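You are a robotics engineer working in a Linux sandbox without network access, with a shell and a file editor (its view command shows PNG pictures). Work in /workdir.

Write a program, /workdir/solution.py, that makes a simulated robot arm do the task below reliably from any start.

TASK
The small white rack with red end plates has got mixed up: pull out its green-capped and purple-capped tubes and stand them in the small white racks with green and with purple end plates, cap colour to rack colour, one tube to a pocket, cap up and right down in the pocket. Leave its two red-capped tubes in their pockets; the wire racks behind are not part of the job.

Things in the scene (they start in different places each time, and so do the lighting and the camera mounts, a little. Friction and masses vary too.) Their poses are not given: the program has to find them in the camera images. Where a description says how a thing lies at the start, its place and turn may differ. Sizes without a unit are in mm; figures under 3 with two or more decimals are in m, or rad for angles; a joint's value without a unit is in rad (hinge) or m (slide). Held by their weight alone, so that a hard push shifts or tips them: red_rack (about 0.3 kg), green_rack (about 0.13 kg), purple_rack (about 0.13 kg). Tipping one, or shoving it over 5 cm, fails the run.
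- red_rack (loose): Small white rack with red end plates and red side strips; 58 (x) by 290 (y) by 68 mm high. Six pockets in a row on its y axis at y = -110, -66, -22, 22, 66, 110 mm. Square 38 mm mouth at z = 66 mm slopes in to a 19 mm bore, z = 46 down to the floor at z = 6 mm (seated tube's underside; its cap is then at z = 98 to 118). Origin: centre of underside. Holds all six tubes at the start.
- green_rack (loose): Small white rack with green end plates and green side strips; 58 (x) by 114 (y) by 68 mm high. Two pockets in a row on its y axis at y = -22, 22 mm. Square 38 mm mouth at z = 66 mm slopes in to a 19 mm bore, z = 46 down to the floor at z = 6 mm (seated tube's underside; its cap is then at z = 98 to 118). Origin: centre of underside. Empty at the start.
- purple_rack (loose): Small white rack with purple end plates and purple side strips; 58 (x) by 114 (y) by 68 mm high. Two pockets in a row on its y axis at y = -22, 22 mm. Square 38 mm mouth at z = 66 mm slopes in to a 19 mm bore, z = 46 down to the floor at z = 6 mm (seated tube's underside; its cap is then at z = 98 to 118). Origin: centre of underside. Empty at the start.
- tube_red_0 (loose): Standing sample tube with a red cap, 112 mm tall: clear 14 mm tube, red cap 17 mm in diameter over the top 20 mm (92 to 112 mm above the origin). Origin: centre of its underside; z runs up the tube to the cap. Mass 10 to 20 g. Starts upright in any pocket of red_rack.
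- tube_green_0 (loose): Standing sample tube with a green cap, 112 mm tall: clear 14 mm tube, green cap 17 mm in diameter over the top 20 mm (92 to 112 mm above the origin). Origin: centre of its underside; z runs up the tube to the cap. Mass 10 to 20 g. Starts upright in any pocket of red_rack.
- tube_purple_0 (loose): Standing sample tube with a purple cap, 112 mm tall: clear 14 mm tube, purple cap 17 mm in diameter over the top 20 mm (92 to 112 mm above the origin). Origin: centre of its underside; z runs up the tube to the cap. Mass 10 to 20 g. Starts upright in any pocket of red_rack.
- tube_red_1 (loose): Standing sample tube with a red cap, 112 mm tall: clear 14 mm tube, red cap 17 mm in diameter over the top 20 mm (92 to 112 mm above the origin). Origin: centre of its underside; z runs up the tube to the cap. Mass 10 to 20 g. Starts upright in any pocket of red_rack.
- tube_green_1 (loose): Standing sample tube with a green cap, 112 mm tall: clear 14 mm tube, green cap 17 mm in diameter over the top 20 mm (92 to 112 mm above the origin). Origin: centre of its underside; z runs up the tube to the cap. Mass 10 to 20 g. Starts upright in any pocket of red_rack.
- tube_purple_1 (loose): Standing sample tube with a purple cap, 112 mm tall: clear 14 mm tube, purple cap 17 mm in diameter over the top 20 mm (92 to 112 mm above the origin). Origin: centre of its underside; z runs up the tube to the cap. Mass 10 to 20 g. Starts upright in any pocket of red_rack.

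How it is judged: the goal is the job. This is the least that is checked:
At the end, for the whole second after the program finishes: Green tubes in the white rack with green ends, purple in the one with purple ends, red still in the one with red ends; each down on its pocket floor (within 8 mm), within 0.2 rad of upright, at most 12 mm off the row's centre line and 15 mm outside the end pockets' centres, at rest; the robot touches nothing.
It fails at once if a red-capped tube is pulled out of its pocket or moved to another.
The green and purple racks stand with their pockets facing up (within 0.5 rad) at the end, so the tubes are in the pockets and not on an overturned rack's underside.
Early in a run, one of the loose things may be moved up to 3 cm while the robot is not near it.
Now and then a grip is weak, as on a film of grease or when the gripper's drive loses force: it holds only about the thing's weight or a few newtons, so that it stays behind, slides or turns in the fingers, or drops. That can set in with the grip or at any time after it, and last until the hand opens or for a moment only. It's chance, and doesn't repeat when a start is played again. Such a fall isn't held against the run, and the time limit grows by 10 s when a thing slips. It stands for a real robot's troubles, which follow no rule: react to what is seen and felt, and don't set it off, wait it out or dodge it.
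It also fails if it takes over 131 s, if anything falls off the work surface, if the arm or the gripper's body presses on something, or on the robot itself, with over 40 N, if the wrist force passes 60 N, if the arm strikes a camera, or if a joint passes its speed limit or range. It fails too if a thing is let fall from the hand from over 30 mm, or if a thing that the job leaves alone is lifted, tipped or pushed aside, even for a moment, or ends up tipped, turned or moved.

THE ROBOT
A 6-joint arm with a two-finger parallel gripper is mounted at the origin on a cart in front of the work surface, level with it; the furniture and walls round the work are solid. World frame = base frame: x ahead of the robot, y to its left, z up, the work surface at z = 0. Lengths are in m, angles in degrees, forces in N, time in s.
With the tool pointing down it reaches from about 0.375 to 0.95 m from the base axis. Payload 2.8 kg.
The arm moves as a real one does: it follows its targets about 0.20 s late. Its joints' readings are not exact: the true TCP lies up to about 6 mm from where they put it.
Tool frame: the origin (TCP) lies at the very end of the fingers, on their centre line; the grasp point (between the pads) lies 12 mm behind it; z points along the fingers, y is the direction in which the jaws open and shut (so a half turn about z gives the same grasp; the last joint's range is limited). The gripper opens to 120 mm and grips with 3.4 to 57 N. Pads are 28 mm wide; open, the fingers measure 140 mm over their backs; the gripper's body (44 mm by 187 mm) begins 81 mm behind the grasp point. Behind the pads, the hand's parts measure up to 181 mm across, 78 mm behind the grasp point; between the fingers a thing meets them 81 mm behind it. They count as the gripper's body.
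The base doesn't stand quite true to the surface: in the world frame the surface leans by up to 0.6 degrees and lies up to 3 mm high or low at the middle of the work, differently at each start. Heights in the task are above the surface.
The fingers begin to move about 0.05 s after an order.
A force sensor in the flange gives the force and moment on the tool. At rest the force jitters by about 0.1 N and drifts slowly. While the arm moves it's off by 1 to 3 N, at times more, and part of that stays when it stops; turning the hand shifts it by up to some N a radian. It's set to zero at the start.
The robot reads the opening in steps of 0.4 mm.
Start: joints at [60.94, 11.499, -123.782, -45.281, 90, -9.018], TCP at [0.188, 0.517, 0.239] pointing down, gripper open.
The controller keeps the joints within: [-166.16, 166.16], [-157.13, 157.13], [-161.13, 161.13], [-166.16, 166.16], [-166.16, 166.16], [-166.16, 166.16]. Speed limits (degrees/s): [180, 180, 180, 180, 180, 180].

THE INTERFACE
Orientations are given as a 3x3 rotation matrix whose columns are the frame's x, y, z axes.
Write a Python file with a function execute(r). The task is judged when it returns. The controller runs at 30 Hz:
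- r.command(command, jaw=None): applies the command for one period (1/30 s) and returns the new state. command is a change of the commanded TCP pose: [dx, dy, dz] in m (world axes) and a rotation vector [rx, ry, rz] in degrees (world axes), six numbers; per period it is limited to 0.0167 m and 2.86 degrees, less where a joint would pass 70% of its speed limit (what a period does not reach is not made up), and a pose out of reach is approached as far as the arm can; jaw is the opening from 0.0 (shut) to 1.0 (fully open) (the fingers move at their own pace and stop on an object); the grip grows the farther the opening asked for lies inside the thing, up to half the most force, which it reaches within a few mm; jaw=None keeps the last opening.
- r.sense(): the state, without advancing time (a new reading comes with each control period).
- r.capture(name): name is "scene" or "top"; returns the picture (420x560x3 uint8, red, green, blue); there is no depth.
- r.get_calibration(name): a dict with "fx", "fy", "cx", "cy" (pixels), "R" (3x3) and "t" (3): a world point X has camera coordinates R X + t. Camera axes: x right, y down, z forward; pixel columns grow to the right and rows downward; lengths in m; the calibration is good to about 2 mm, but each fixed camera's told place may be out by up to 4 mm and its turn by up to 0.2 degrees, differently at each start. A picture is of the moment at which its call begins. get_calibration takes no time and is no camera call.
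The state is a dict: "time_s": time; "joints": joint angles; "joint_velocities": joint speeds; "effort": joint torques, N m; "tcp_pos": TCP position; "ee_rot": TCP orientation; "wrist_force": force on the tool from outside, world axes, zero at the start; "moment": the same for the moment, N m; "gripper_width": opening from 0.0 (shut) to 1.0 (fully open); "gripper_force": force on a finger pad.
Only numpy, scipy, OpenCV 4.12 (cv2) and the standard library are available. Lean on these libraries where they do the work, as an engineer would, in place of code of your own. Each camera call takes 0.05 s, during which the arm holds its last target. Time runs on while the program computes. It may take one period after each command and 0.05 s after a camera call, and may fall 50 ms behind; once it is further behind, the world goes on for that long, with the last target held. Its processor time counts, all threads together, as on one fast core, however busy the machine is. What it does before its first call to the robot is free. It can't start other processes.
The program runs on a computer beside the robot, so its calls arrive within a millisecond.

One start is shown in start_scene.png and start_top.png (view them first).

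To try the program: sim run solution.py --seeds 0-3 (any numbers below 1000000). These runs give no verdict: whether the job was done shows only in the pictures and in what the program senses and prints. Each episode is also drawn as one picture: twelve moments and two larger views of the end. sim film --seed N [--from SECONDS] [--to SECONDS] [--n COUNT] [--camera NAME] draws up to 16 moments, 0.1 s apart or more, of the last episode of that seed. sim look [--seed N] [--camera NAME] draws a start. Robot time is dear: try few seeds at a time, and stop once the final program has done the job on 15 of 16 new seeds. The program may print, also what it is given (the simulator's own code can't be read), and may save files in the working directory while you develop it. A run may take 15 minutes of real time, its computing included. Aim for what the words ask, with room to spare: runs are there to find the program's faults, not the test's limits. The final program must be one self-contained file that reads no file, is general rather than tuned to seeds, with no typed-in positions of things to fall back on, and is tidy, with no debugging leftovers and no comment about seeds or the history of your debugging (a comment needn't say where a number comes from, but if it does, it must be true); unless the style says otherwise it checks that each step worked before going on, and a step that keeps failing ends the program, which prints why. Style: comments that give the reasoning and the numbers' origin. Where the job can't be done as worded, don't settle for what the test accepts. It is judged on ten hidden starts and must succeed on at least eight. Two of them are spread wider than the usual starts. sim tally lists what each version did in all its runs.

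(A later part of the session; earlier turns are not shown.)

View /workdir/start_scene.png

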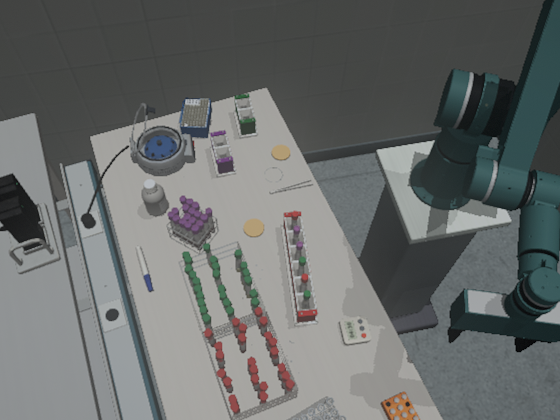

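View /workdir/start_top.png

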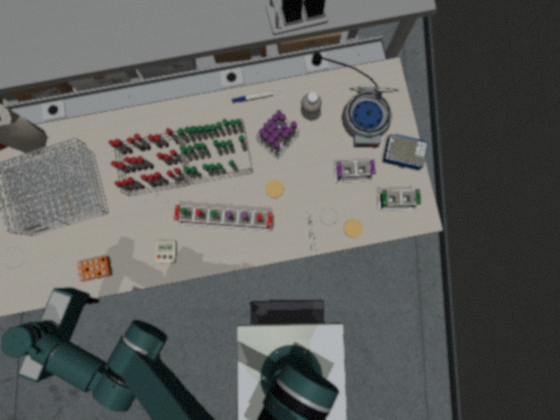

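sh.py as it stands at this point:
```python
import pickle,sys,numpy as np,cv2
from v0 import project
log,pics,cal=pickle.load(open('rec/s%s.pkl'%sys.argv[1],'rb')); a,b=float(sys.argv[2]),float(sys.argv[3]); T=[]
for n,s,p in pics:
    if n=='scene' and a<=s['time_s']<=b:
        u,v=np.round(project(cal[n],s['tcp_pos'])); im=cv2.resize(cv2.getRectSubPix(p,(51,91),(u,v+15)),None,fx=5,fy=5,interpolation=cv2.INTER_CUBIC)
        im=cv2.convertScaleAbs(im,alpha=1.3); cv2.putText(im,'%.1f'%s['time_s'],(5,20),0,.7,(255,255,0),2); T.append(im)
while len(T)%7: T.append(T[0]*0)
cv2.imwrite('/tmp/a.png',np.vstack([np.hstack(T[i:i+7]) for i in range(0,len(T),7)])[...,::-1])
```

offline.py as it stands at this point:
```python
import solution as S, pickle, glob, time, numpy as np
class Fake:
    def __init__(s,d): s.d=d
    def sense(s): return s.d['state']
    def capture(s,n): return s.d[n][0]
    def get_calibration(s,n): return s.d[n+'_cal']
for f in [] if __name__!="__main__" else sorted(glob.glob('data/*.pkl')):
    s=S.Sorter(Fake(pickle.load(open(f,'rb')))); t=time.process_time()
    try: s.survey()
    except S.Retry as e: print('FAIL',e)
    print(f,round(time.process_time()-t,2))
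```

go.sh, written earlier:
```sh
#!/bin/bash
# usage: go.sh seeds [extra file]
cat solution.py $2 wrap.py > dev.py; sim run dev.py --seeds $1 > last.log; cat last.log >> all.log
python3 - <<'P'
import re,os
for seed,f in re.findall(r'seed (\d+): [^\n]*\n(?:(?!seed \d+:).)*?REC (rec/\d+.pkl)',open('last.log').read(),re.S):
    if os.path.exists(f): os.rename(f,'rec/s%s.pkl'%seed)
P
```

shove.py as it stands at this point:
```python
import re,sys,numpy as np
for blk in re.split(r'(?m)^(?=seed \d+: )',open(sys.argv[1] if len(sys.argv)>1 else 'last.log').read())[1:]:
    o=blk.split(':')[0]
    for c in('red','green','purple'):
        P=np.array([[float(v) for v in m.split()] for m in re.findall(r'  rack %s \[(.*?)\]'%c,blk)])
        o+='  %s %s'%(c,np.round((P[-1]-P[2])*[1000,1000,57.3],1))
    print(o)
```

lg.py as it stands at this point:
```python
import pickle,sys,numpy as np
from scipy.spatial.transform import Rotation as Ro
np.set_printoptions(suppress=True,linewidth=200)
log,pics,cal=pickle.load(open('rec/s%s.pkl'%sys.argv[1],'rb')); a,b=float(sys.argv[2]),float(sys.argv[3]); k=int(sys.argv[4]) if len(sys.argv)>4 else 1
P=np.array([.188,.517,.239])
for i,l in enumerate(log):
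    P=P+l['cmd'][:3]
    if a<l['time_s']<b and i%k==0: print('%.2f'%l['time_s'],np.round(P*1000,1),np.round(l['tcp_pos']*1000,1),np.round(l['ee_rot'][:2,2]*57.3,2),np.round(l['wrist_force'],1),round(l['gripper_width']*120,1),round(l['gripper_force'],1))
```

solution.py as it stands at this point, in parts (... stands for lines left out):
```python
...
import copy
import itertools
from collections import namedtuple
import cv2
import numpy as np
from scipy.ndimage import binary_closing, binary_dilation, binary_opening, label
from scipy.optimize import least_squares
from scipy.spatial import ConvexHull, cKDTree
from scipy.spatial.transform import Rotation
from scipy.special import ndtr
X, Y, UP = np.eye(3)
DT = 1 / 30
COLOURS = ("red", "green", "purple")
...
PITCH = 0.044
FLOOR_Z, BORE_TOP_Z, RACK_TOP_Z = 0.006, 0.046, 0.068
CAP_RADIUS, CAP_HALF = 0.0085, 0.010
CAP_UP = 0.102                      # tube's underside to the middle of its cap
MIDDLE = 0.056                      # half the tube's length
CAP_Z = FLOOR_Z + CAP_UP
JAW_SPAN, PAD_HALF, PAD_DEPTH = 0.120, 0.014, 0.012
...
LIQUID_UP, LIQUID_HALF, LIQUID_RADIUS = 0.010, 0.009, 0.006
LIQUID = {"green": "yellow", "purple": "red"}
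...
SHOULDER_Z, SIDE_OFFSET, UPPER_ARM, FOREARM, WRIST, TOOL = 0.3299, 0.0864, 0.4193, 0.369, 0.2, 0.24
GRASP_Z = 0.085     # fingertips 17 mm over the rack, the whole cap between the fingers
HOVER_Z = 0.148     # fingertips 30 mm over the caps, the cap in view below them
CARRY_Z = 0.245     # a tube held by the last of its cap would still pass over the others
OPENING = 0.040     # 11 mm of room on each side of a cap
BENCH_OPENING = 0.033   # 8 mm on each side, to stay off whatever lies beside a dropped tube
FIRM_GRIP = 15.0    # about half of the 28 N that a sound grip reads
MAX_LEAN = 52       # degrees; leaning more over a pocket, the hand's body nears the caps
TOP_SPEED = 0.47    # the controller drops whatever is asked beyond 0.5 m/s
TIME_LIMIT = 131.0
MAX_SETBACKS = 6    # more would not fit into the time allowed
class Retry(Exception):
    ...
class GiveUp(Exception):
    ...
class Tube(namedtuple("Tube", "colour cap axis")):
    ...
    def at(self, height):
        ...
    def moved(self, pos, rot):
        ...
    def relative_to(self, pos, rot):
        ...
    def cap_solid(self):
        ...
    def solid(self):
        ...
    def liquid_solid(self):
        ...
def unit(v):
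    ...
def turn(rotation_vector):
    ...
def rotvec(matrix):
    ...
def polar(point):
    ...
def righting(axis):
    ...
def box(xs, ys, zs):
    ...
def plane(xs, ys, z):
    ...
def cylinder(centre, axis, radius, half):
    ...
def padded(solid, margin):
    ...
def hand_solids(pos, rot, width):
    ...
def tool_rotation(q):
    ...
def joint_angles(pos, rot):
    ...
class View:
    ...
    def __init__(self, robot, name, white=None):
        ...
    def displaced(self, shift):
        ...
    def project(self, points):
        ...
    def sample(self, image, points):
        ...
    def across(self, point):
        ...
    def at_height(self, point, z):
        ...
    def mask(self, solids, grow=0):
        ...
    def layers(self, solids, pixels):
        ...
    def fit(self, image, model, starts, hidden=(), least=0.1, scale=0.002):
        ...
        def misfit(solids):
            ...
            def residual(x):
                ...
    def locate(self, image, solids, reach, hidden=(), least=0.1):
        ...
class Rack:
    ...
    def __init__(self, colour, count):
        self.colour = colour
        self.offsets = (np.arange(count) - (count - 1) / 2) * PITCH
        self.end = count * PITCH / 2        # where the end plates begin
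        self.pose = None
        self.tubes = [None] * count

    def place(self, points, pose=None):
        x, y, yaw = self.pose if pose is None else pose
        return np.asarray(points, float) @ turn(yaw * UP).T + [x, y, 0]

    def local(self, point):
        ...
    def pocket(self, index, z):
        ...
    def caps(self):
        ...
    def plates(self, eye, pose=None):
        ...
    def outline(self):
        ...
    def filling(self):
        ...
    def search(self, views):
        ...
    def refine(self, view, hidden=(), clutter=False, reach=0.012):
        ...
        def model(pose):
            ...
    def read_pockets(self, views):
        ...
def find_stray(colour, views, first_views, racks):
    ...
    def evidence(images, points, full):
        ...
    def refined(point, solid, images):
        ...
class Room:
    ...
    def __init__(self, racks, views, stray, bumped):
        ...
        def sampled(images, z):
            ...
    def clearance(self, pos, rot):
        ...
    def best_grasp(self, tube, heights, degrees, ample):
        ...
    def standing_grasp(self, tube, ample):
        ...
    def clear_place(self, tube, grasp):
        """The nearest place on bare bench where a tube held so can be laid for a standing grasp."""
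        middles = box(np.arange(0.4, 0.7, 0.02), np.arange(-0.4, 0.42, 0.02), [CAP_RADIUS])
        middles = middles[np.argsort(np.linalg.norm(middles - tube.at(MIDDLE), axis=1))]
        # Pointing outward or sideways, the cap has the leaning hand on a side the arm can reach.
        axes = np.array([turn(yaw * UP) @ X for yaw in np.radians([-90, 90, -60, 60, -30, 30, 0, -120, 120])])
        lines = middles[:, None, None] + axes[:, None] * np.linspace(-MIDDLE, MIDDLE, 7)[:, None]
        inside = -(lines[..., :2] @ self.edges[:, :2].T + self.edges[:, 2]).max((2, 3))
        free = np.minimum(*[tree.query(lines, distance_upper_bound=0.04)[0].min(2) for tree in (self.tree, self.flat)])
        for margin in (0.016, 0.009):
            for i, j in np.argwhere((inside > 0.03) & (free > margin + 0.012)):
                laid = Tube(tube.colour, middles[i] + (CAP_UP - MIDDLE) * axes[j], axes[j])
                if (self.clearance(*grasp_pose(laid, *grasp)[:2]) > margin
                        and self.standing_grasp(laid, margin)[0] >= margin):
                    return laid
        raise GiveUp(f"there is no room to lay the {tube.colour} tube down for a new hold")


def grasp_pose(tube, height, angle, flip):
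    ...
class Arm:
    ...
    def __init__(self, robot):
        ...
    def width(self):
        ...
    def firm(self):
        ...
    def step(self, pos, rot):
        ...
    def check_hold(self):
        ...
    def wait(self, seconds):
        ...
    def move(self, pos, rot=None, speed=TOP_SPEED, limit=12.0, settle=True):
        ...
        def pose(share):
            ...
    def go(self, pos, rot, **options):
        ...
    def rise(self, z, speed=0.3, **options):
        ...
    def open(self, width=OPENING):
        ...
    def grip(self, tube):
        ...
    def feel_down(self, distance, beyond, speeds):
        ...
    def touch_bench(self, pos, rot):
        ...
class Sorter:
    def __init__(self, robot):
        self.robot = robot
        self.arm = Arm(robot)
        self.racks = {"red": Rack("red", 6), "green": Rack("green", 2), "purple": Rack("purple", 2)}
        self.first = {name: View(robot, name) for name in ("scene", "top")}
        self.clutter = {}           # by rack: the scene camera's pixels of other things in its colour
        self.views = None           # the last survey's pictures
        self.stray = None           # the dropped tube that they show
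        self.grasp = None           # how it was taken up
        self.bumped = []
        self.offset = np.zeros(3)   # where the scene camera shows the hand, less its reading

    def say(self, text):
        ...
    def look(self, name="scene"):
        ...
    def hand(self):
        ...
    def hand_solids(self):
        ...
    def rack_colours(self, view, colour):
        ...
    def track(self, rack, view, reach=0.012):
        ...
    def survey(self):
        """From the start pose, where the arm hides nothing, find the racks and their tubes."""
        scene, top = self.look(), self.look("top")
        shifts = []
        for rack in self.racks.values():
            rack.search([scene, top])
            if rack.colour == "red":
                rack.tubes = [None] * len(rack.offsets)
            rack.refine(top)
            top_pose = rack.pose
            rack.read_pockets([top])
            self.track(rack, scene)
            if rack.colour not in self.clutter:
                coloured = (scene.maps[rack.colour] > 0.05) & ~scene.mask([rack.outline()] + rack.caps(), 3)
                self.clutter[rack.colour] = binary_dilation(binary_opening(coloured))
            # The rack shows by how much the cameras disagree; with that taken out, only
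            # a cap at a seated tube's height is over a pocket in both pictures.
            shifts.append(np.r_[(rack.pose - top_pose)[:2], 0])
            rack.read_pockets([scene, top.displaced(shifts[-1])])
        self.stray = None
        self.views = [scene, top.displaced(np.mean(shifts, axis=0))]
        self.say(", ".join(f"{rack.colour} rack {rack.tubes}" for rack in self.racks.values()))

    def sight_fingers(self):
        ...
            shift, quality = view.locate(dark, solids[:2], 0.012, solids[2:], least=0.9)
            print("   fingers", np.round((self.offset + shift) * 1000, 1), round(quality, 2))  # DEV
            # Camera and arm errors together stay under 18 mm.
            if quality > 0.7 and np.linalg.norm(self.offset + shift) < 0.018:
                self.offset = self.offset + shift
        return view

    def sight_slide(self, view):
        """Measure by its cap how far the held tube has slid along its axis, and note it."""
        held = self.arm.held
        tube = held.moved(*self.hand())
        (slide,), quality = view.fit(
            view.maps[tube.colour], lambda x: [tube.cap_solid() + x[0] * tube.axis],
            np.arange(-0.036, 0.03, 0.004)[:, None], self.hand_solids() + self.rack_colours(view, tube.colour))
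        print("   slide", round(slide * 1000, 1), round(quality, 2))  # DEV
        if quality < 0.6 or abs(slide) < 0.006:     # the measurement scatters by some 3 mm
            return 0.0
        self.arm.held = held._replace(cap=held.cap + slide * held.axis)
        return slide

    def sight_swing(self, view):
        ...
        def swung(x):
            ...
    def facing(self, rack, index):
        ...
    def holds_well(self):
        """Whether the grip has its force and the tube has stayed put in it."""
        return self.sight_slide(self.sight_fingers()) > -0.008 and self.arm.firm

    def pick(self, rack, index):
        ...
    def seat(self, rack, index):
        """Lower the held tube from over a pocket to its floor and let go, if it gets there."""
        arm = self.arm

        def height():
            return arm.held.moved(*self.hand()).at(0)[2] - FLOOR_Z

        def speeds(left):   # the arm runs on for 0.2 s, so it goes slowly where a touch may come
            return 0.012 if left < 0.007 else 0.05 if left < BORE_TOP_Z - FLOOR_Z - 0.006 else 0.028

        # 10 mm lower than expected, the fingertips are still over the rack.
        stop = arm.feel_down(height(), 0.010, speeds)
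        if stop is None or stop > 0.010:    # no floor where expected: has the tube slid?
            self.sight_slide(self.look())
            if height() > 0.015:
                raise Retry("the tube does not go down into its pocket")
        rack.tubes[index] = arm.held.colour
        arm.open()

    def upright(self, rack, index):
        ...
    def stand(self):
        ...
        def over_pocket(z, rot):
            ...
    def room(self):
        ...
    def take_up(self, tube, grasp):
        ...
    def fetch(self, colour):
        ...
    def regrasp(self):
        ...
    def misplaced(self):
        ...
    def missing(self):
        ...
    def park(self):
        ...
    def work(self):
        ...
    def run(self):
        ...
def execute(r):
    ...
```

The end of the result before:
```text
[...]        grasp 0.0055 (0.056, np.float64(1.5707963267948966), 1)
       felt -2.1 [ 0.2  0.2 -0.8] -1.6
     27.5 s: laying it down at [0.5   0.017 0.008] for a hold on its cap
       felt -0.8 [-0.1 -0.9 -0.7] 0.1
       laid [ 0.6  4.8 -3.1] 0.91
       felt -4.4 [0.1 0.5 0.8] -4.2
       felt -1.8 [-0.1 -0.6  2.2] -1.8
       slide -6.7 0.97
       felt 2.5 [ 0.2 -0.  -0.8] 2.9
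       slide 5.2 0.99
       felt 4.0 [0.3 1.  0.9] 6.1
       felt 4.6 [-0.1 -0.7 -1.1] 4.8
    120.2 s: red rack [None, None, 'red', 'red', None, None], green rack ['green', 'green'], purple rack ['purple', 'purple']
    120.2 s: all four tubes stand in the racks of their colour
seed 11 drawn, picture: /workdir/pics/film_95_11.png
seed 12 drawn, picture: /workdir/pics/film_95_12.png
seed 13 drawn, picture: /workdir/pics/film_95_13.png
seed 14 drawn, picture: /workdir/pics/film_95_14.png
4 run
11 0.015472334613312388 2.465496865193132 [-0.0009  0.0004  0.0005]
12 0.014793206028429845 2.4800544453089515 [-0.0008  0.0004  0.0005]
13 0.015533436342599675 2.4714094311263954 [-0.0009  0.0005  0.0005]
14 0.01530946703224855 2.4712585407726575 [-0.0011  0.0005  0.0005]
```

```bash
cd /workdir; awk '/^seed 12:/,/^seed 13:/' last.log | grep -B8 -A8 "slide 21.8"; python3 sh.py 12 44 112; python3 shove.py
```

View /tmp/a.png

```text
     74.8 s: taking a green tube from pocket 3 of the red rack
       fingers [1.5 1.1 2.7] 0.92
       cap [ 0.4 -0.3 -0. ] 0.92
       fingers [1.7 1.4 2.5] 0.93
       slide 3.7 0.99
       fingers [0.4 1.1 3. ] 0.96
       slide 3.7 0.99
       fingers [ 3.9 11.5 -6.8] 0.61
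       slide 21.8 0.76
       rack green [ 0.6604 -0.1152 -0.3881] 0.88
       fingers [ 3.5 -2.1  5.7] 0.86
       slide -23.0 0.94
       swing [-0.025 -0.008] 0.95
       felt 3.2 [0.  0.4 0.9] 3.3
       rack red [ 0.3874  0.3117 -0.1189] 0.93
     93.1 s: taking a purple tube from pocket 5 of the red rack
       fingers [1.9 2.  4.8] 0.94
seed 11  red [-0.1  0.1  0.1]  green [-0.2  0.1 -0.1]  purple [3.5 3.7 0.8]
seed 12  red [ 0.  0. -0.]  green [ 0.8 -5.8 -0.2]  purple [  2.1 -17.7   0.2]
seed 13  red [ 0.   0.1 -0. ]  green [-0.1 -0.2 -0.1]  purple [-1.4  2.  -0.6]
seed 14  red [ 0.   0.1 -0. ]  green [ 3.1 -1.7  0.3]  purple [ 6.1  3.6 -0.2]
```

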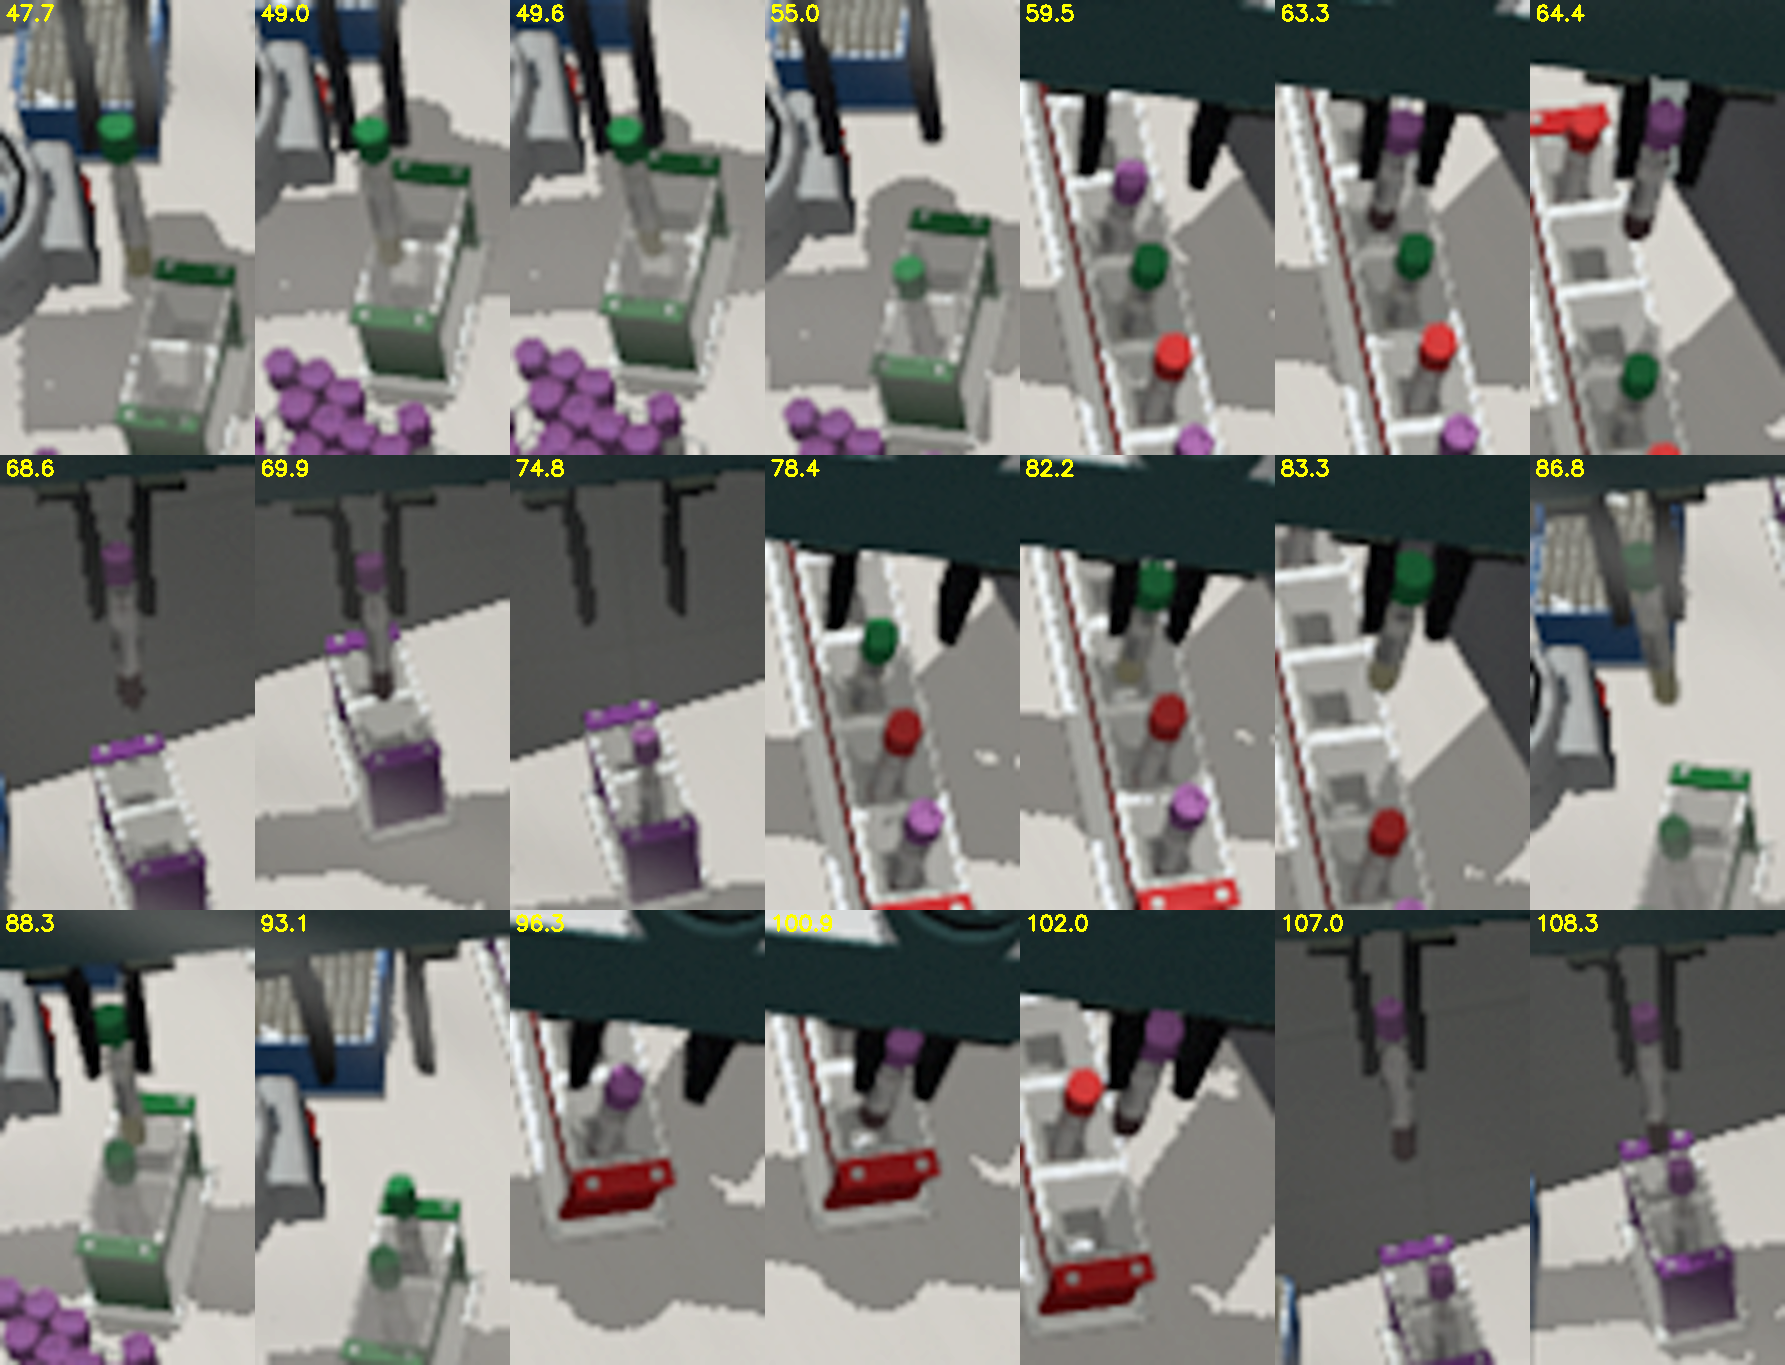

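```bash
cd /workdir; awk '/^seed 12:/,/^seed 13:/' last.log | grep -E "  rack (purple|green)|pockets"; awk '/^seed 14:/,0' last.log | grep -E "  rack purple"; python3 - <<'E'
import pickle,numpy as np,cv2
log,pics,cal=pickle.load(open('rec/s12.pkl','rb'))
S=[p for n,s,p in pics if n=='scene']; T=[p for n,s,p in pics if n=='top']
cv2.imwrite('/tmp/a.png',np.vstack([np.hstack([S[0],[p for n,s,p in pics if 86<s['time_s']<87][0],S[-1]]),np.hstack([T[0],T[2],T[-1]])])[...,::-1])
E
python3 offline.py | grep pockets | tr -d '[]' | awk '{for(i=3;i<=NF;i++)print $i}' | sort -n | awk '$1>0.15&&$1<0.8' | tr '\n' ' '
```

View /tmp/a.png

```text
         pockets red [1.   0.94 0.9  0.97 0.99 0.98]
         pockets red [0.94 0.94 0.91 0.97 0.99 0.98]
       rack green [ 0.6393 -0.1182 -0.3757] 0.93
         pockets green [0. 0.]
       rack green [ 0.6401 -0.124  -0.3841] 0.83
         pockets green [0. 0.]
       rack purple [ 0.5356 -0.3467  0.0414] 0.91
         pockets purple [0. 0.]
       rack purple [ 0.5368 -0.3538  0.0415] 0.87
         pockets purple [0. 0.]
         pockets red [1.   0.   0.93 0.97 0.99 0.98]
         pockets red [0.94 0.   0.93 0.97 0.99 0.98]
       rack green [ 0.6597 -0.1096 -0.3766] 0.93
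         pockets green [0. 0.]
       rack green [ 0.6601 -0.1152 -0.3864] 0.89
         pockets green [0. 0.]
       rack purple [ 0.5356 -0.3467  0.0412] 0.9
         pockets purple [0. 0.]
       rack purple [ 0.5368 -0.3538  0.0418] 0.88
         pockets purple [0. 0.]
       rack green [ 0.6606 -0.1153 -0.3818] 0.89
       rack purple [ 0.5367 -0.3537  0.0435] 0.87
       rack green [ 0.6604 -0.1152 -0.3881] 0.88
       rack purple [ 0.537  -0.3575  0.032 ] 0.9
         pockets red [1.   0.   0.   0.   0.99 0.16]
         pockets red [0.94 0.   0.   0.   0.99 0.  ]
       rack green [ 0.66   -0.1096 -0.3832] 0.93
         pockets green [0.93 0.94]
       rack green [ 0.6605 -0.1154 -0.3806] 0.85
         pockets green [0.77 0.74]
       rack purple [ 0.5368 -0.3573  0.0496] 0.9
         pockets purple [0.97 0.93]
       rack purple [ 0.5377 -0.3644  0.0443] 0.88
         pockets purple [0.96 0.89]
       rack purple [ 0.5744 -0.1207 -0.4221] 0.93
       rack purple [ 0.5782 -0.1228 -0.4326] 0.94
       rack purple [ 0.5598 -0.1159 -0.4316] 0.93
       rack purple [ 0.5634 -0.1177 -0.4362] 0.93
       rack purple [ 0.5631 -0.1174 -0.4386] 0.93
       rack purple [ 0.566  -0.1118 -0.4347] 0.95
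       rack purple [ 0.562  -0.1102 -0.43  ] 0.92
       rack purple [ 0.5659 -0.1123 -0.4349] 0.92
0.16 0.17 0.18 0.23 0.24 0.63 0.71 0.71 0.72 0.75 0.77 0.78 0.78 0.78 0.79
```

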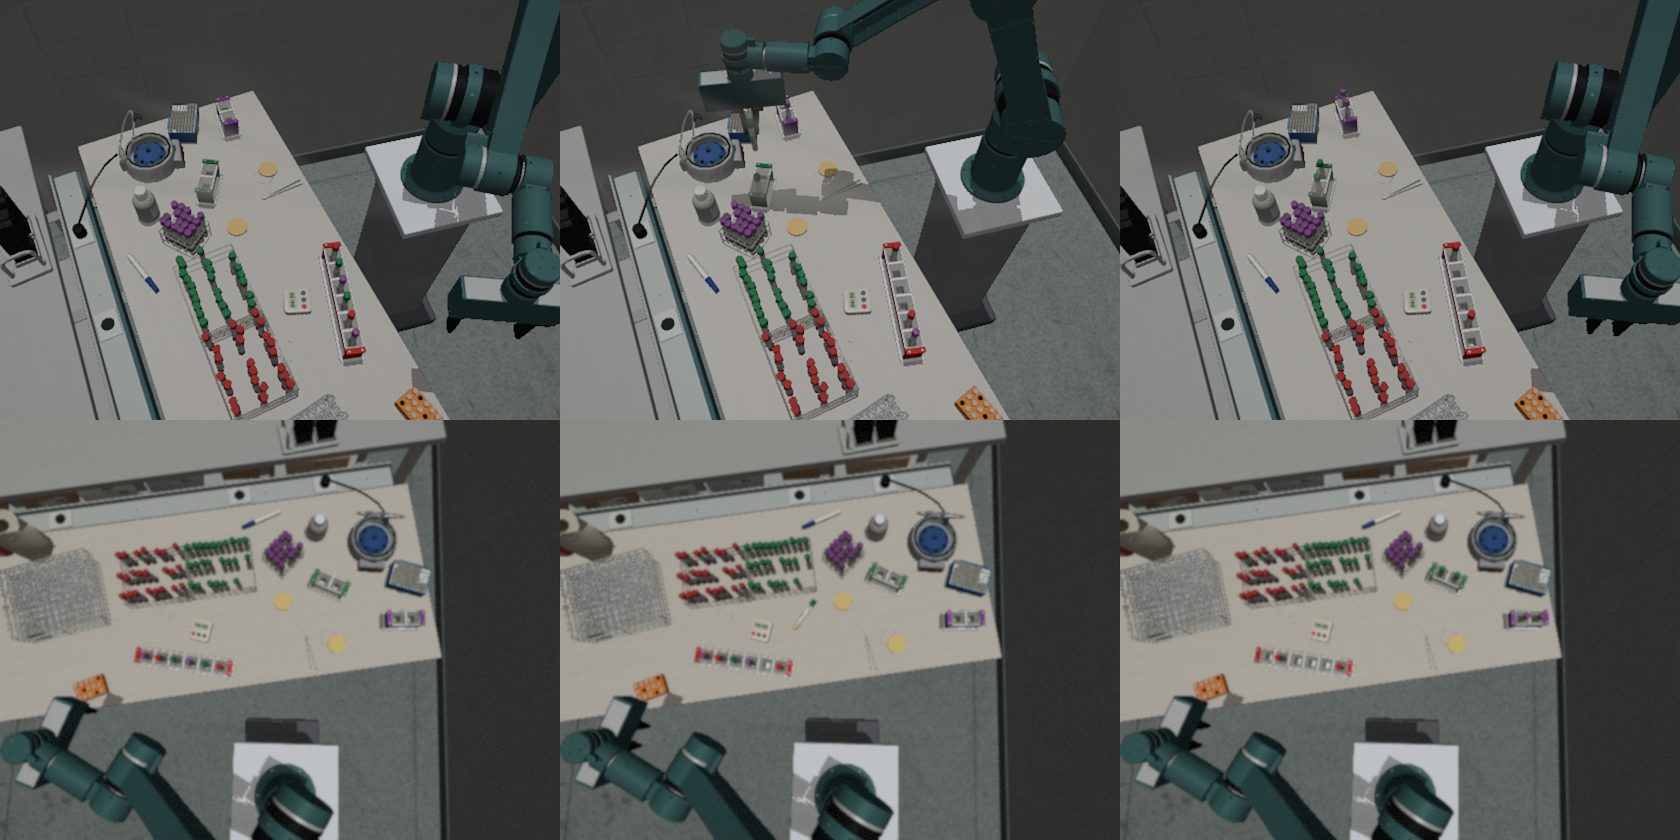

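```bash
cd /workdir; python3 - <<'E'
import re,numpy as np,pickle
txt=open('all.log').read(); rows=[]; seen=set()
for blk in re.split(r'(?m)^(?=seed \d+: )',txt)[::-1]:
    m=re.match(r'seed (\d+)',blk)
    if not m or 'pockets' not in blk or m[1] in seen: continue
    seen.add(m[1]); P={c:np.array([[float(v) for v in m.split()] for m in re.findall(r'  rack %s \[(.*?)\]'%c,blk)]) for c in('red','green','purple')}
    log,pics,cal=pickle.load(open('rec/s%s.pkl'%m[1],'rb')); eye={n:-np.array(c['R']).T@c['t'] for n,c in cal.items()}
    def z(c):
        p=P[c][1,:2]; s=(p-eye['top'][:2])/(eye['top'][2]-.068)-(p-eye['scene'][:2])/(eye['scene'][2]-.068); return s,(P[c][1]-P[c][0])[:2]
    for part in blk.split('taking a ')[1:]:
        c=part.split()[0]; f=re.search(r'felt (-?[\d.]+)',part)
        if c in P and f and 'DROP' not in part[:f.start()] and 'weak' not in part[:f.start()]:
            s,d=z(c); s0,d0=z('red'); rows.append((int(m[1]),-1000*(d-d0)[1]/s[1],float(f[1]),P[c][1,1]-P['red'][1,1]))
R=np.array(rows); print(len(R),np.corrcoef(R[:,1],R[:,2])[0,1],np.polyfit(R[:,1],R[:,2],1),R[:,2].mean(),R[:,2].std(),(R[:,2]-np.polyval(np.polyfit(R[:,1],R[:,2],1),R[:,1])).std())
for s in sorted(set(R[:,0])): print(int(s),R[R[:,0]==s,1].round(1),R[R[:,0]==s,2])
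E
```

```text
55 0.6561365611494615 [0.46791133 1.18297246] 1.445454545454545 2.186222826688507 1.6498159501752565
3 [0.3 0.3 1.8] [1.  1.3 2.1]
4 [7.3 7.3 2.4] [2.3 3.  2.8]
6 [-0.8 -1.5] [-0.6 -0.5]
7 [-3.7 -1.3] [-0.4  0.8]
8 [1.4 1.4 1.5] [5.  3.4 2.6]
10 [-0.9 -0.9 -1.9] [ 0.6  0.3 -0.5]
11 [2.2 0.3 2.2] [1.6 1.4 3.5]
12 [4.9 3. ] [5.3 3.2]
13 [-1.5 -1.3 -1.3] [ 0.6 -0.7 -0.1]
14 [-0.8  0.5 -0.8] [2.5 4.  4.6]
100 [4.  1.6 1.6 4. ] [2.5 1.6 2.4 3.5]
101 [3.6 3.6 1.4] [2.6 5.9 5.4]
102 [-7.7 -8.2 -7.7] [-1.6 -2.  -2.1]
103 [2.1 0.6 0.6 2.1] [-0.   0.7  1.9  2.2]
104 [-0.2 -0.3 -0.2 -0.3] [ 1.9 -5.7  0.4 -1.2]
105 [1.7 5.9 5.9] [-0.   3.6  4.8]
106 [-1.6 -0.8 -1.6 -0.8] [ 0.1 -0.1 -1.1 -0.6]
107 [0.3 0.3 0.6] [1.1 1.4 2.8]
```

```bash
cd /workdir; python3 - <<'E'
s=open('solution.py').read()
def rep(a,b,n=1):
    global s
    assert s.count(a)==n,(s.count(a),a); s=s.replace(a,b)
rep("        self.pose = None\n","        self.pose = None\n        self.level = 0.0                    # height of the bench under it, relative to the red rack\n")
rep("turn(yaw * UP).T + [x, y, 0]","turn(yaw * UP).T + [x, y, self.level]")
rep(""".at(0)[2] - FLOOR_Z
""",""".at(0)[2] - rack.pocket(index, FLOOR_Z)[2]
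""")
rep("""        rack.tubes[index] = arm.held.colour
""","""        elif rack.colour != "red" and -arm.held.axis[2] > 0.99:
            # Part of the surprise is the bench's height, which the next tube can allow for.
            rack.level += 0.6 * np.clip(stop, -0.006, 0.006)
        rack.tubes[index] = arm.held.colour
""")
rep("""        self.stray = None
        self.views = [""","""        if self.views is None:
            # A rack on a higher part of the leaning bench seems further from the oblique scene
            # camera, and the cameras disagree more there. Against floor heights felt by the
            # arm, half of the height that this suggests proved right.
            for rack, shift in zip(self.racks.values(), shifts):
                slopes = [(rack.pose[1] - view.eye[1]) / (view.eye[2] - RACK_TOP_Z) for view in (scene, top)]
                rack.level = np.clip(0.5 * (shift - shifts[0])[1] / (slopes[0] - slopes[1]), -0.005, 0.005)
        self.stray = None
        self.views = [""")
rep('''    def sight_slide(self, view):
        """Measure by its cap how far the held tube has slid along its axis, and note it."""''','''    def sight_slide(self, view, most=0.012):
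        """Measure by its cap how far the held tube has slid up its axis, and note it.
        Only a push slides it upward, so readings over `most` are disbelieved."""''')
rep("if quality < 0.6 or abs(slide) < 0.006:     # the measurement scatters by some 3 mm","if quality < 0.75 or abs(slide) < 0.006 or slide > most:    # it scatters by some 3 mm")
rep("self.sight_slide(self.sight_fingers()) >","self.sight_slide(self.sight_fingers(), most=0.0) >")
rep("self.sight_slide(self.look())","self.sight_slide(self.look(), most=0.04)")
rep("(inside > 0.03)","(inside > 0.04)")
open('solution.py','w').write(s)
E
./go.sh 12; cat last.log | grep -E "^seed|peaks|felt|stopped|slip|weak|not |met |four|Trace|Error"; python3 shove.py;  ./go.sh 101-102; cat last.log | grep -E "^seed|peaks|felt|stopped|slip|weak|not |met |four|Trace|Error"; python3 shove.py; sed -n '/^class Sorter/,$p' solution.py
```

```text
seed 12: ran (81.06 s, 2.62 s of it while the program computed)
  peaks (forces smoothed over 0.04 s; joint_speed as a share of its limit): {'wrist_N': 7.92, 'joint_speed': 0.31}
       felt 3.4 [-0.5  0.2 -1.1] 6.3
       felt 2.5 [ 0.1  0.3 -1.1] 2.8
       felt 1.5 [0.3 0.8 1.6] 1.5
       felt 1.2 [ 0.6 -0.6  1.2] 1.3
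     79.2 s: all four tubes stand in the racks of their colour
seed 12 drawn, picture: /workdir/pics/film_96_12.png
seed 12  red [ 0.   0.  -0.1]  green [0.2 1.9 0.1]  purple [ 0.3  0.1 -0.2]
seed 101: ran (79.58 s, 2.61 s of it while the program computed)
  peaks (forces smoothed over 0.04 s; joint_speed as a share of its limit): {'wrist_N': 9.27, 'joint_speed': 0.3}
       felt 1.2 [ 0.9 -0.3  0.2] 2.1
       felt 2.4 [ 0.1  0.4 -0.5] 3.1
       felt 5.0 [ 0.6 -0.7 -0.1] 5.2
       felt 1.4 [-0.1  0.1 -0.3] 3.9
     77.8 s: all four tubes stand in the racks of their colour
seed 102: ran (76.59 s, 2.49 s of it while the program computed)
  peaks (forces smoothed over 0.04 s; joint_speed as a share of its limit): {'wrist_N': 9.85, 'joint_speed': 0.35}
       felt 2.9 [-0.1 -0.8 -1.3] 4.9
       felt 1.6 [-0.8 -0.1  1.7] 1.6
       felt -0.1 [ 0.4 -0.7 -0. ] 1.3
       felt 1.0 [-0.2  0.6 -0. ] 2.9
     74.8 s: all four tubes stand in the racks of their colour
seed 101 drawn, picture: /workdir/pics/film_98_101.png
seed 102 drawn, picture: /workdir/pics/film_98_102.png
seed 101  red [-0.1  0.2 -0.2]  green [0.1 1.5 0. ]  purple [1.9 2.6 0. ]
seed 102  red [-0.1  0.2 -0.1]  green [0.5 0.7 0.5]  purple [ 0.3  1.1 -0.1]
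class Sorter:
    def __init__(self, robot):
        self.robot = robot
        self.arm = Arm(robot)
        self.racks = {"red": Rack("red", 6), "green": Rack("green", 2), "purple": Rack("purple", 2)}
        self.first = {name: View(robot, name) for name in ("scene", "top")}
        self.clutter = {}           # by rack: the scene camera's pixels of other things in its colour
        self.views = None           # the last survey's pictures
        self.stray = None           # the dropped tube that they show
        self.grasp = None           # how it was taken up
        self.bumped = []
        self.offset = np.zeros(3)   # where the scene camera shows the hand, less its reading

    def say(self, text):
        print(f"{self.arm.state['time_s']:5.1f} s: {text}")

    # ------------------------------------------------------------ looking

    def look(self, name="scene"):
        return View(self.robot, name, self.first[name].white)

    def hand(self):
        """The TCP's position as the scene camera sees it, and its orientation."""
        return self.arm.state["tcp_pos"] + self.offset, self.arm.state["ee_rot"]

    def hand_solids(self):
        return hand_solids(*self.hand(), self.arm.width)

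    def rack_colours(self, view, colour):
        """The parts of the racks, caps included, that could be taken for a cap of this colour."""
        return ([padded(plate, 0.003) for plate in self.racks[colour].plates(view.eye)]
                + [cap for rack in self.racks.values()
                   for cap, c in zip(rack.caps(), filter(None, rack.tubes)) if c == colour])

    def track(self, rack, view, reach=0.012):
        """Measure a rack's pose anew, leaving out whatever stands between it and the camera."""
        hidden = self.hand_solids()
        if self.arm.held:
            hidden.append(self.arm.held.moved(*self.hand()).solid())
        for other in self.racks.values():
            if other.pose is not None and other.pose[1] > rack.pose[1]:     # the camera is on the +y side
                hidden += [other.outline()] + other.caps()
        rack.refine(view, hidden, self.clutter.get(rack.colour, False), reach)

    def survey(self):
        """From the start pose, where the arm hides nothing, find the racks and their tubes."""
        scene, top = self.look(), self.look("top")
        shifts = []
        for rack in self.racks.values():
            rack.search([scene, top])
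            if rack.colour == "red":
                rack.tubes = [None] * len(rack.offsets)
            rack.refine(top)
            top_pose = rack.pose
            rack.read_pockets([top])
            self.track(rack, scene)
            if rack.colour not in self.clutter:
                coloured = (scene.maps[rack.colour] > 0.05) & ~scene.mask([rack.outline()] + rack.caps(), 3)
                self.clutter[rack.colour] = binary_dilation(binary_opening(coloured))
            # The rack shows by how much the cameras disagree; with that taken out, only
            # a cap at a seated tube's height is over a pocket in both pictures.
            shifts.append(np.r_[(rack.pose - top_pose)[:2], 0])
            rack.read_pockets([scene, top.displaced(shifts[-1])])
        if self.views is None:
            # A rack on a higher part of the leaning bench seems further from the oblique scene
            # camera, and the cameras disagree more there. Against floor heights felt by the
            # arm, half of the height that this suggests proved right.
            for rack, shift in zip(self.racks.values(), shifts):
                slopes = [(rack.pose[1] - view.eye[1]) / (view.eye[2] - RACK_TOP_Z) for view in (scene, top)]
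                rack.level = np.clip(0.5 * (shift - shifts[0])[1] / (slopes[0] - slopes[1]), -0.005, 0.005)
        self.stray = None
        self.views = [scene, top.displaced(np.mean(shifts, axis=0))]
        self.say(", ".join(f"{rack.colour} rack {rack.tubes}" for rack in self.racks.values()))

    def sight_fingers(self):
        """Take a picture and update the hand's offset from the black fingers' outline."""
        view, solids = self.look(), self.hand_solids()
        near = view.mask(solids[:2], 5) & ~view.mask(solids[2:], 2)
        if near.any():
            # The fingers are the darkest thing there, 0.25 or more under shadows and the wall.
            dark = np.clip((np.percentile(view.value[near], 8) + 0.25 - view.value) / 0.17, 0, 1)
            shift, quality = view.locate(dark, solids[:2], 0.012, solids[2:], least=0.9)
            print("   fingers", np.round((self.offset + shift) * 1000, 1), round(quality, 2))  # DEV
            # Camera and arm errors together stay under 18 mm.
            if quality > 0.7 and np.linalg.norm(self.offset + shift) < 0.018:
                self.offset = self.offset + shift
        return view

    def sight_slide(self, view, most=0.012):
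        """Measure by its cap how far the held tube has slid up its axis, and note it.
        Only a push slides it upward, so readings over `most` are disbelieved."""
        held = self.arm.held
        tube = held.moved(*self.hand())
        (slide,), quality = view.fit(
            view.maps[tube.colour], lambda x: [tube.cap_solid() + x[0] * tube.axis],
            np.arange(-0.036, 0.03, 0.004)[:, None], self.hand_solids() + self.rack_colours(view, tube.colour))
        print("   slide", round(slide * 1000, 1), round(quality, 2))  # DEV
        if quality < 0.75 or abs(slide) < 0.006 or slide > most:    # it scatters by some 3 mm
            return 0.0
        self.arm.held = held._replace(cap=held.cap + slide * held.axis)
        return slide

    def sight_swing(self, view):
        """Measure by its liquid how the held tube has turned between the pads, and note it."""
        held, (pos, rot) = self.arm.held, self.hand()

        def swung(x):
            return held._replace(axis=unit(turn(x[0] * Y) @ held.axis + x[1] * Y))

        name = LIQUID[held.colour]
        hidden = self.hand_solids() + (self.rack_colours(view, name) if name in self.racks else [])
        x, quality = view.fit(view.maps[name], lambda x: [swung(x).moved(pos, rot).liquid_solid()],
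                              box(np.arange(-0.48, 0.5, 0.04), [0], [0])[:, :2],
                              hidden + self.rack_colours(view, held.colour), least=0.06, scale=0.02)
        print("   swing", np.round(x, 3), round(quality, 2))  # DEV
        # The measurement scatters by some 0.03 rad, and the pads allow no turn the other way.
        if quality > 0.65 and abs(x[0]) > 0.06 and abs(x[1]) < 0.05:
            self.arm.held = swung(x)

    # ------------------------------------------------------------ tubes in pockets

    def facing(self, rack, index):
        """Upright hand orientation for a pocket: jaws across the row, clear of the neighbours,
        but turned by up to 15 degrees so that the scene camera sees between the fingers."""
        to_eye = self.first["scene"].eye - rack.pocket(index, 0)
        yaw = np.clip(np.arctan2(-to_eye[0], to_eye[1]), rack.pose[2] - 0.26, rack.pose[2] + 0.26)
        return turn(yaw * UP) @ np.column_stack([Y, X, -UP])

    def holds_well(self):
        """Whether the grip has its force and the tube has stayed put in it."""
        return self.sight_slide(self.sight_fingers(), most=0.0) > -0.008 and self.arm.firm

    def pick(self, rack, index):
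        """Draw a tube from its pocket. If the grip lets it slide, put it back and start anew."""
        arm = self.arm
        tube, rot = Tube(rack.tubes[index], rack.pocket(index, CAP_Z), UP), self.facing(rack, index)
        self.say(f"taking a {tube.colour} tube from pocket {index} of the {rack.colour} rack")
        arm.jaw = OPENING / JAW_SPAN
        arm.move(np.r_[tube.cap[:2], HOVER_Z + 0.04] - self.offset, rot, settle=False)
        for _ in range(3):
            arm.move(np.r_[tube.cap[:2], HOVER_Z] - self.offset, rot)
            view = self.sight_fingers()
            shift, quality = view.locate(view.maps[tube.colour], [tube.cap_solid()], 0.008, self.hand_solids())
            print("   cap", np.round(shift * 1000, 1), round(quality, 2))  # DEV
            if quality < 0.6:
                raise Retry("the cap is not where it was")
            cap = view.at_height(tube.cap + shift, CAP_Z)
            arm.move(np.r_[cap[:2], HOVER_Z - 0.012] - self.offset, rot, settle=False)
            arm.go(np.r_[cap[:2], GRASP_Z] - self.offset, rot, speed=0.08, limit=6.0)
            arm.grip(tube._replace(cap=cap).relative_to(*self.hand()))
            rack.tubes[index], seated = None, arm.pos
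            # Rising, the arm strays inward: by 2 mm at this speed, which is allowed for, and by
            # 5 mm at 0.2 m/s, which would drag the rack along by its bore.
            arm.move(seated + 0.046 * UP + 0.002 * unit(seated * [1, 1, 0]), speed=0.06)
            if self.holds_well():
                arm.move(np.r_[seated[:2], CARRY_Z], speed=0.3)
                if self.holds_well():
                    return
                drop = arm.held.moved(*self.hand()).at(0)[2] - RACK_TOP_Z - 0.006
                arm.move(np.r_[seated[:2], arm.pos[2] - drop], speed=0.15, limit=6.0)
            self.say("the grip is weak or the tube has slid: putting it back for a new hold")
            self.seat(rack, index)
        raise Retry("the tube cannot be held")

    def seat(self, rack, index):
        """Lower the held tube from over a pocket to its floor and let go, if it gets there."""
        arm = self.arm

        def height():
            return arm.held.moved(*self.hand()).at(0)[2] - rack.pocket(index, FLOOR_Z)[2]

        def speeds(left):   # the arm runs on for 0.2 s, so it goes slowly where a touch may come
            return 0.012 if left < 0.007 else 0.05 if left < BORE_TOP_Z - FLOOR_Z - 0.006 else 0.028

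        # 10 mm lower than expected, the fingertips are still over the rack.
        stop = arm.feel_down(height(), 0.010, speeds)
        if stop is None or stop > 0.010:    # no floor where expected: has the tube slid?
            self.sight_slide(self.look(), most=0.04)
            if height() > 0.015:
                raise Retry("the tube does not go down into its pocket")
        elif rack.colour != "red" and -arm.held.axis[2] > 0.99:
            # Part of the surprise is the bench's height, which the next tube can allow for.
            rack.level += 0.6 * np.clip(stop, -0.006, 0.006)
        rack.tubes[index] = arm.held.colour
        arm.open()

    def upright(self, rack, index):
        """The hand orientation that holds the tube upright over a pocket."""
        held, facing = self.arm.held, self.facing(rack, index)
        if -held.axis[2] > np.cos(0.06):    # within half the lean that the bore allows
            return facing
        room, cap = self.room(), rack.pocket(index, CAP_Z)
        best, choice = 0.0, None
        for yaw in np.radians(np.arange(-180, 180, 15)):
            rot = turn(yaw * UP) @ righting(facing @ held.axis) @ facing
            clear = min(room.clearance(cap + dz * UP - rot @ held.cap, rot) for dz in (0, 0.14))
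            # Fingers that point toward the scene camera leave the tube in its view.
            merit = min(clear, 0.008) / 0.008 * (2 + rot[1, 2] + 0.3 * abs(rot[:, 1] @ facing[:, 1]) + 0.01 * np.cos(yaw))
            if merit > best:
                best, choice = merit, rot
        if choice is None:
            raise Retry("there is no room to hold the tube upright over its pocket")
        return choice

    def stand(self):
        """Carry the held tube to a free pocket of its rack, seat it and let go."""
        arm = self.arm
        rack = self.racks[arm.held.colour]
        # The pocket nearer the scene camera comes first: a cap in the other hides an end plate.
        index = 1 if rack.tubes[1] is None else 0

        def over_pocket(z, rot):
            """Where the TCP must read for the tube's underside to be at height z."""
            return rack.pocket(index, z) - rot @ arm.held.at(0) - self.offset

        rot = self.upright(rack, index)
        arm.move(over_pocket(CARRY_Z - GRASP_Z + FLOOR_Z, rot), rot, speed=0.32)
        view = self.sight_fingers()
        self.sight_slide(view)
        self.track(rack, view, reach=0.036)     # it may have been nudged by 3 cm
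        for _ in range(3):
            arm.move(over_pocket(RACK_TOP_Z + 0.016, rot), rot, speed=0.2, limit=6.0)
            view = self.sight_fingers()
            self.sight_slide(view)
            self.sight_swing(view)
            if (rot @ arm.held.axis)[2] > np.cos(0.07):
                break
            rot = righting(rot @ arm.held.axis) @ rot
        arm.move(over_pocket(RACK_TOP_Z + 0.006, rot), rot, speed=0.1, limit=6.0, settle=False)
        arm.wait(0.2)
        self.seat(rack, index)
        arm.rise(CARRY_Z - 0.02)

    # ------------------------------------------------------------ dropped tubes

    def room(self):
        return Room(self.racks.values(), self.views, self.stray, self.bumped)

    def take_up(self, tube, grasp):
        """Grip a tube that is not in a pocket and lift it off."""
        arm = self.arm
        pos, rot, on_bench = grasp_pose(tube, *grasp)
        arm.jaw, self.grasp = BENCH_OPENING / JAW_SPAN, grasp
        arm.move(np.r_[pos[:2], CARRY_Z - 0.03] - self.offset, rot, settle=False)
        self.bumped.append((pos, rot))
        arm.move(pos + 0.04 * UP - self.offset, rot, speed=0.14, limit=6.0)
        self.sight_fingers()
        if on_bench:
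            arm.touch_bench(pos - self.offset, rot)
            self.bumped.pop()
            # The touch has given the hand's true height over the bench.
            arm.grip(tube.relative_to(np.r_[self.hand()[0][:2], pos[2] + 0.001], rot))
        else:
            arm.go(pos - self.offset, rot, speed=0.05, limit=6.0)
            self.bumped.pop()
            arm.grip(tube.relative_to(*self.hand()))
        arm.rise(arm.pos[2] + 0.03, speed=0.08, settle=False)
        arm.rise(CARRY_Z, settle=False)

    def fetch(self, colour):
        """Pick up a dropped tube: by its cap if there is room, else wherever there is."""
        tube = self.stray = find_stray(colour, self.views, self.first.values(), self.racks.values())
        self.say(f"a {colour} tube lies at {np.round(tube.cap, 3)}, pointing {np.round(tube.axis, 2)}")
        room = self.room()
        clear, grasp = room.standing_grasp(tube, 0.012)
        if clear < 0.008:
            other = room.best_grasp(tube, (MIDDLE, 0.075, 0.037, CAP_UP, 0.018), (90, 75, 105, 60, 120, 135), 0.012)
            if other[0] > clear:
                clear, grasp = other
        print("   grasp", round(clear, 4), grasp)  # DEV
        if clear < 0.005:
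            raise GiveUp(f"the hand cannot get at the dropped {colour} tube")
        self.take_up(tube, grasp)

    def regrasp(self):
        """Lay the held tube on clear bench and take it again by its cap."""
        arm = self.arm
        tube = self.room().clear_place(arm.held.moved(*self.hand()), self.grasp)
        self.say(f"laying it down at {np.round(tube.cap, 3)} for a hold on its cap")
        pos, rot, _ = grasp_pose(tube, *self.grasp)
        arm.move(np.r_[pos[:2], CARRY_Z - 0.03] - self.offset, rot, settle=False)
        arm.move(pos + 0.04 * UP - self.offset, rot, speed=0.14, limit=6.0, settle=False)
        arm.touch_bench(pos - self.offset, rot)
        arm.open(BENCH_OPENING)
        arm.rise(CARRY_Z - 0.03)
        view = self.look()
        shift, quality = view.locate(view.maps[tube.colour], [tube.cap_solid()], 0.012, self.hand_solids())
        print("   laid", np.round(shift * 1000, 1), round(quality, 2))  # DEV
        tube = tube._replace(cap=view.at_height(tube.cap + shift, CAP_RADIUS))
        clear, grasp = self.room().standing_grasp(tube, 0.012)
        if quality < 0.6 or clear < 0.005:
            raise Retry("the tube is not where it was laid")
        self.take_up(tube, grasp)

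    # ------------------------------------------------------------ order of work

    def misplaced(self):
        return [(rack, i) for rack in self.racks.values() for i, tube in enumerate(rack.tubes)
                if tube not in (None, "red", rack.colour)]

    def missing(self):
        seen = [tube for rack in self.racks.values() for tube in rack.tubes]
        return [colour for colour in ("green", "purple") if seen.count(colour) < 2]

    def park(self):
        """Go back to the start pose. A held tube is first drawn slowly out of any pocket."""
        arm = self.arm
        if not arm.held and arm.jaw == 0:
            arm.open()
        if arm.pos[2] < HOVER_Z:
            arm.rise(HOVER_Z, speed=0.06 if arm.held else 0.15, settle=False)
        arm.rise(CARRY_Z - 0.03, settle=False)
        arm.move(*arm.home)

    def work(self):
        """Survey, then do what there is to do. Returns whether the job is over."""
        self.survey()
        if not (self.arm.held or self.missing() or self.misplaced()):
            self.say("all four tubes stand in the racks of their colour")
            return True
        if not self.arm.held and self.missing():    # a dropped tube may lie in the way, so it is first
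            try:
                self.fetch(self.missing()[0])
            except GiveUp:
                if not self.misplaced():    # otherwise the other tubes may yet make room
                    raise
        if self.arm.held:
            if -self.arm.held.axis[2] < np.cos(np.radians(MAX_LEAN + 5)):
                self.regrasp()
            self.stand()
        while self.misplaced():
            rack, index = self.misplaced()[0]
            self.track(rack, self.look())
            self.pick(rack, index)
            self.stand()
        if self.arm.state["time_s"] > TIME_LIMIT - 8 and not self.missing():    # a survey takes 5 s
            self.say("all four tubes are set down; there is no time left for a last survey")
            return True
        return False

    def run(self):
        setbacks = 0
        for _ in range(2 * MAX_SETBACKS):
            try:
                if self.work():
                    return
            except Retry as why:
                setbacks += 1
                self.say(why)
                if setbacks == MAX_SETBACKS:
                    raise GiveUp(f"too many setbacks, the last: {why}")
            try:
                self.park()
            except Retry as why:
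                self.say(why)
                self.park()
        raise GiveUp("the tubes keep turning up out of place")


def execute(r):
    try:
        Sorter(r).run()
    except (GiveUp, Retry) as why:
        print("stopped:", why)
```

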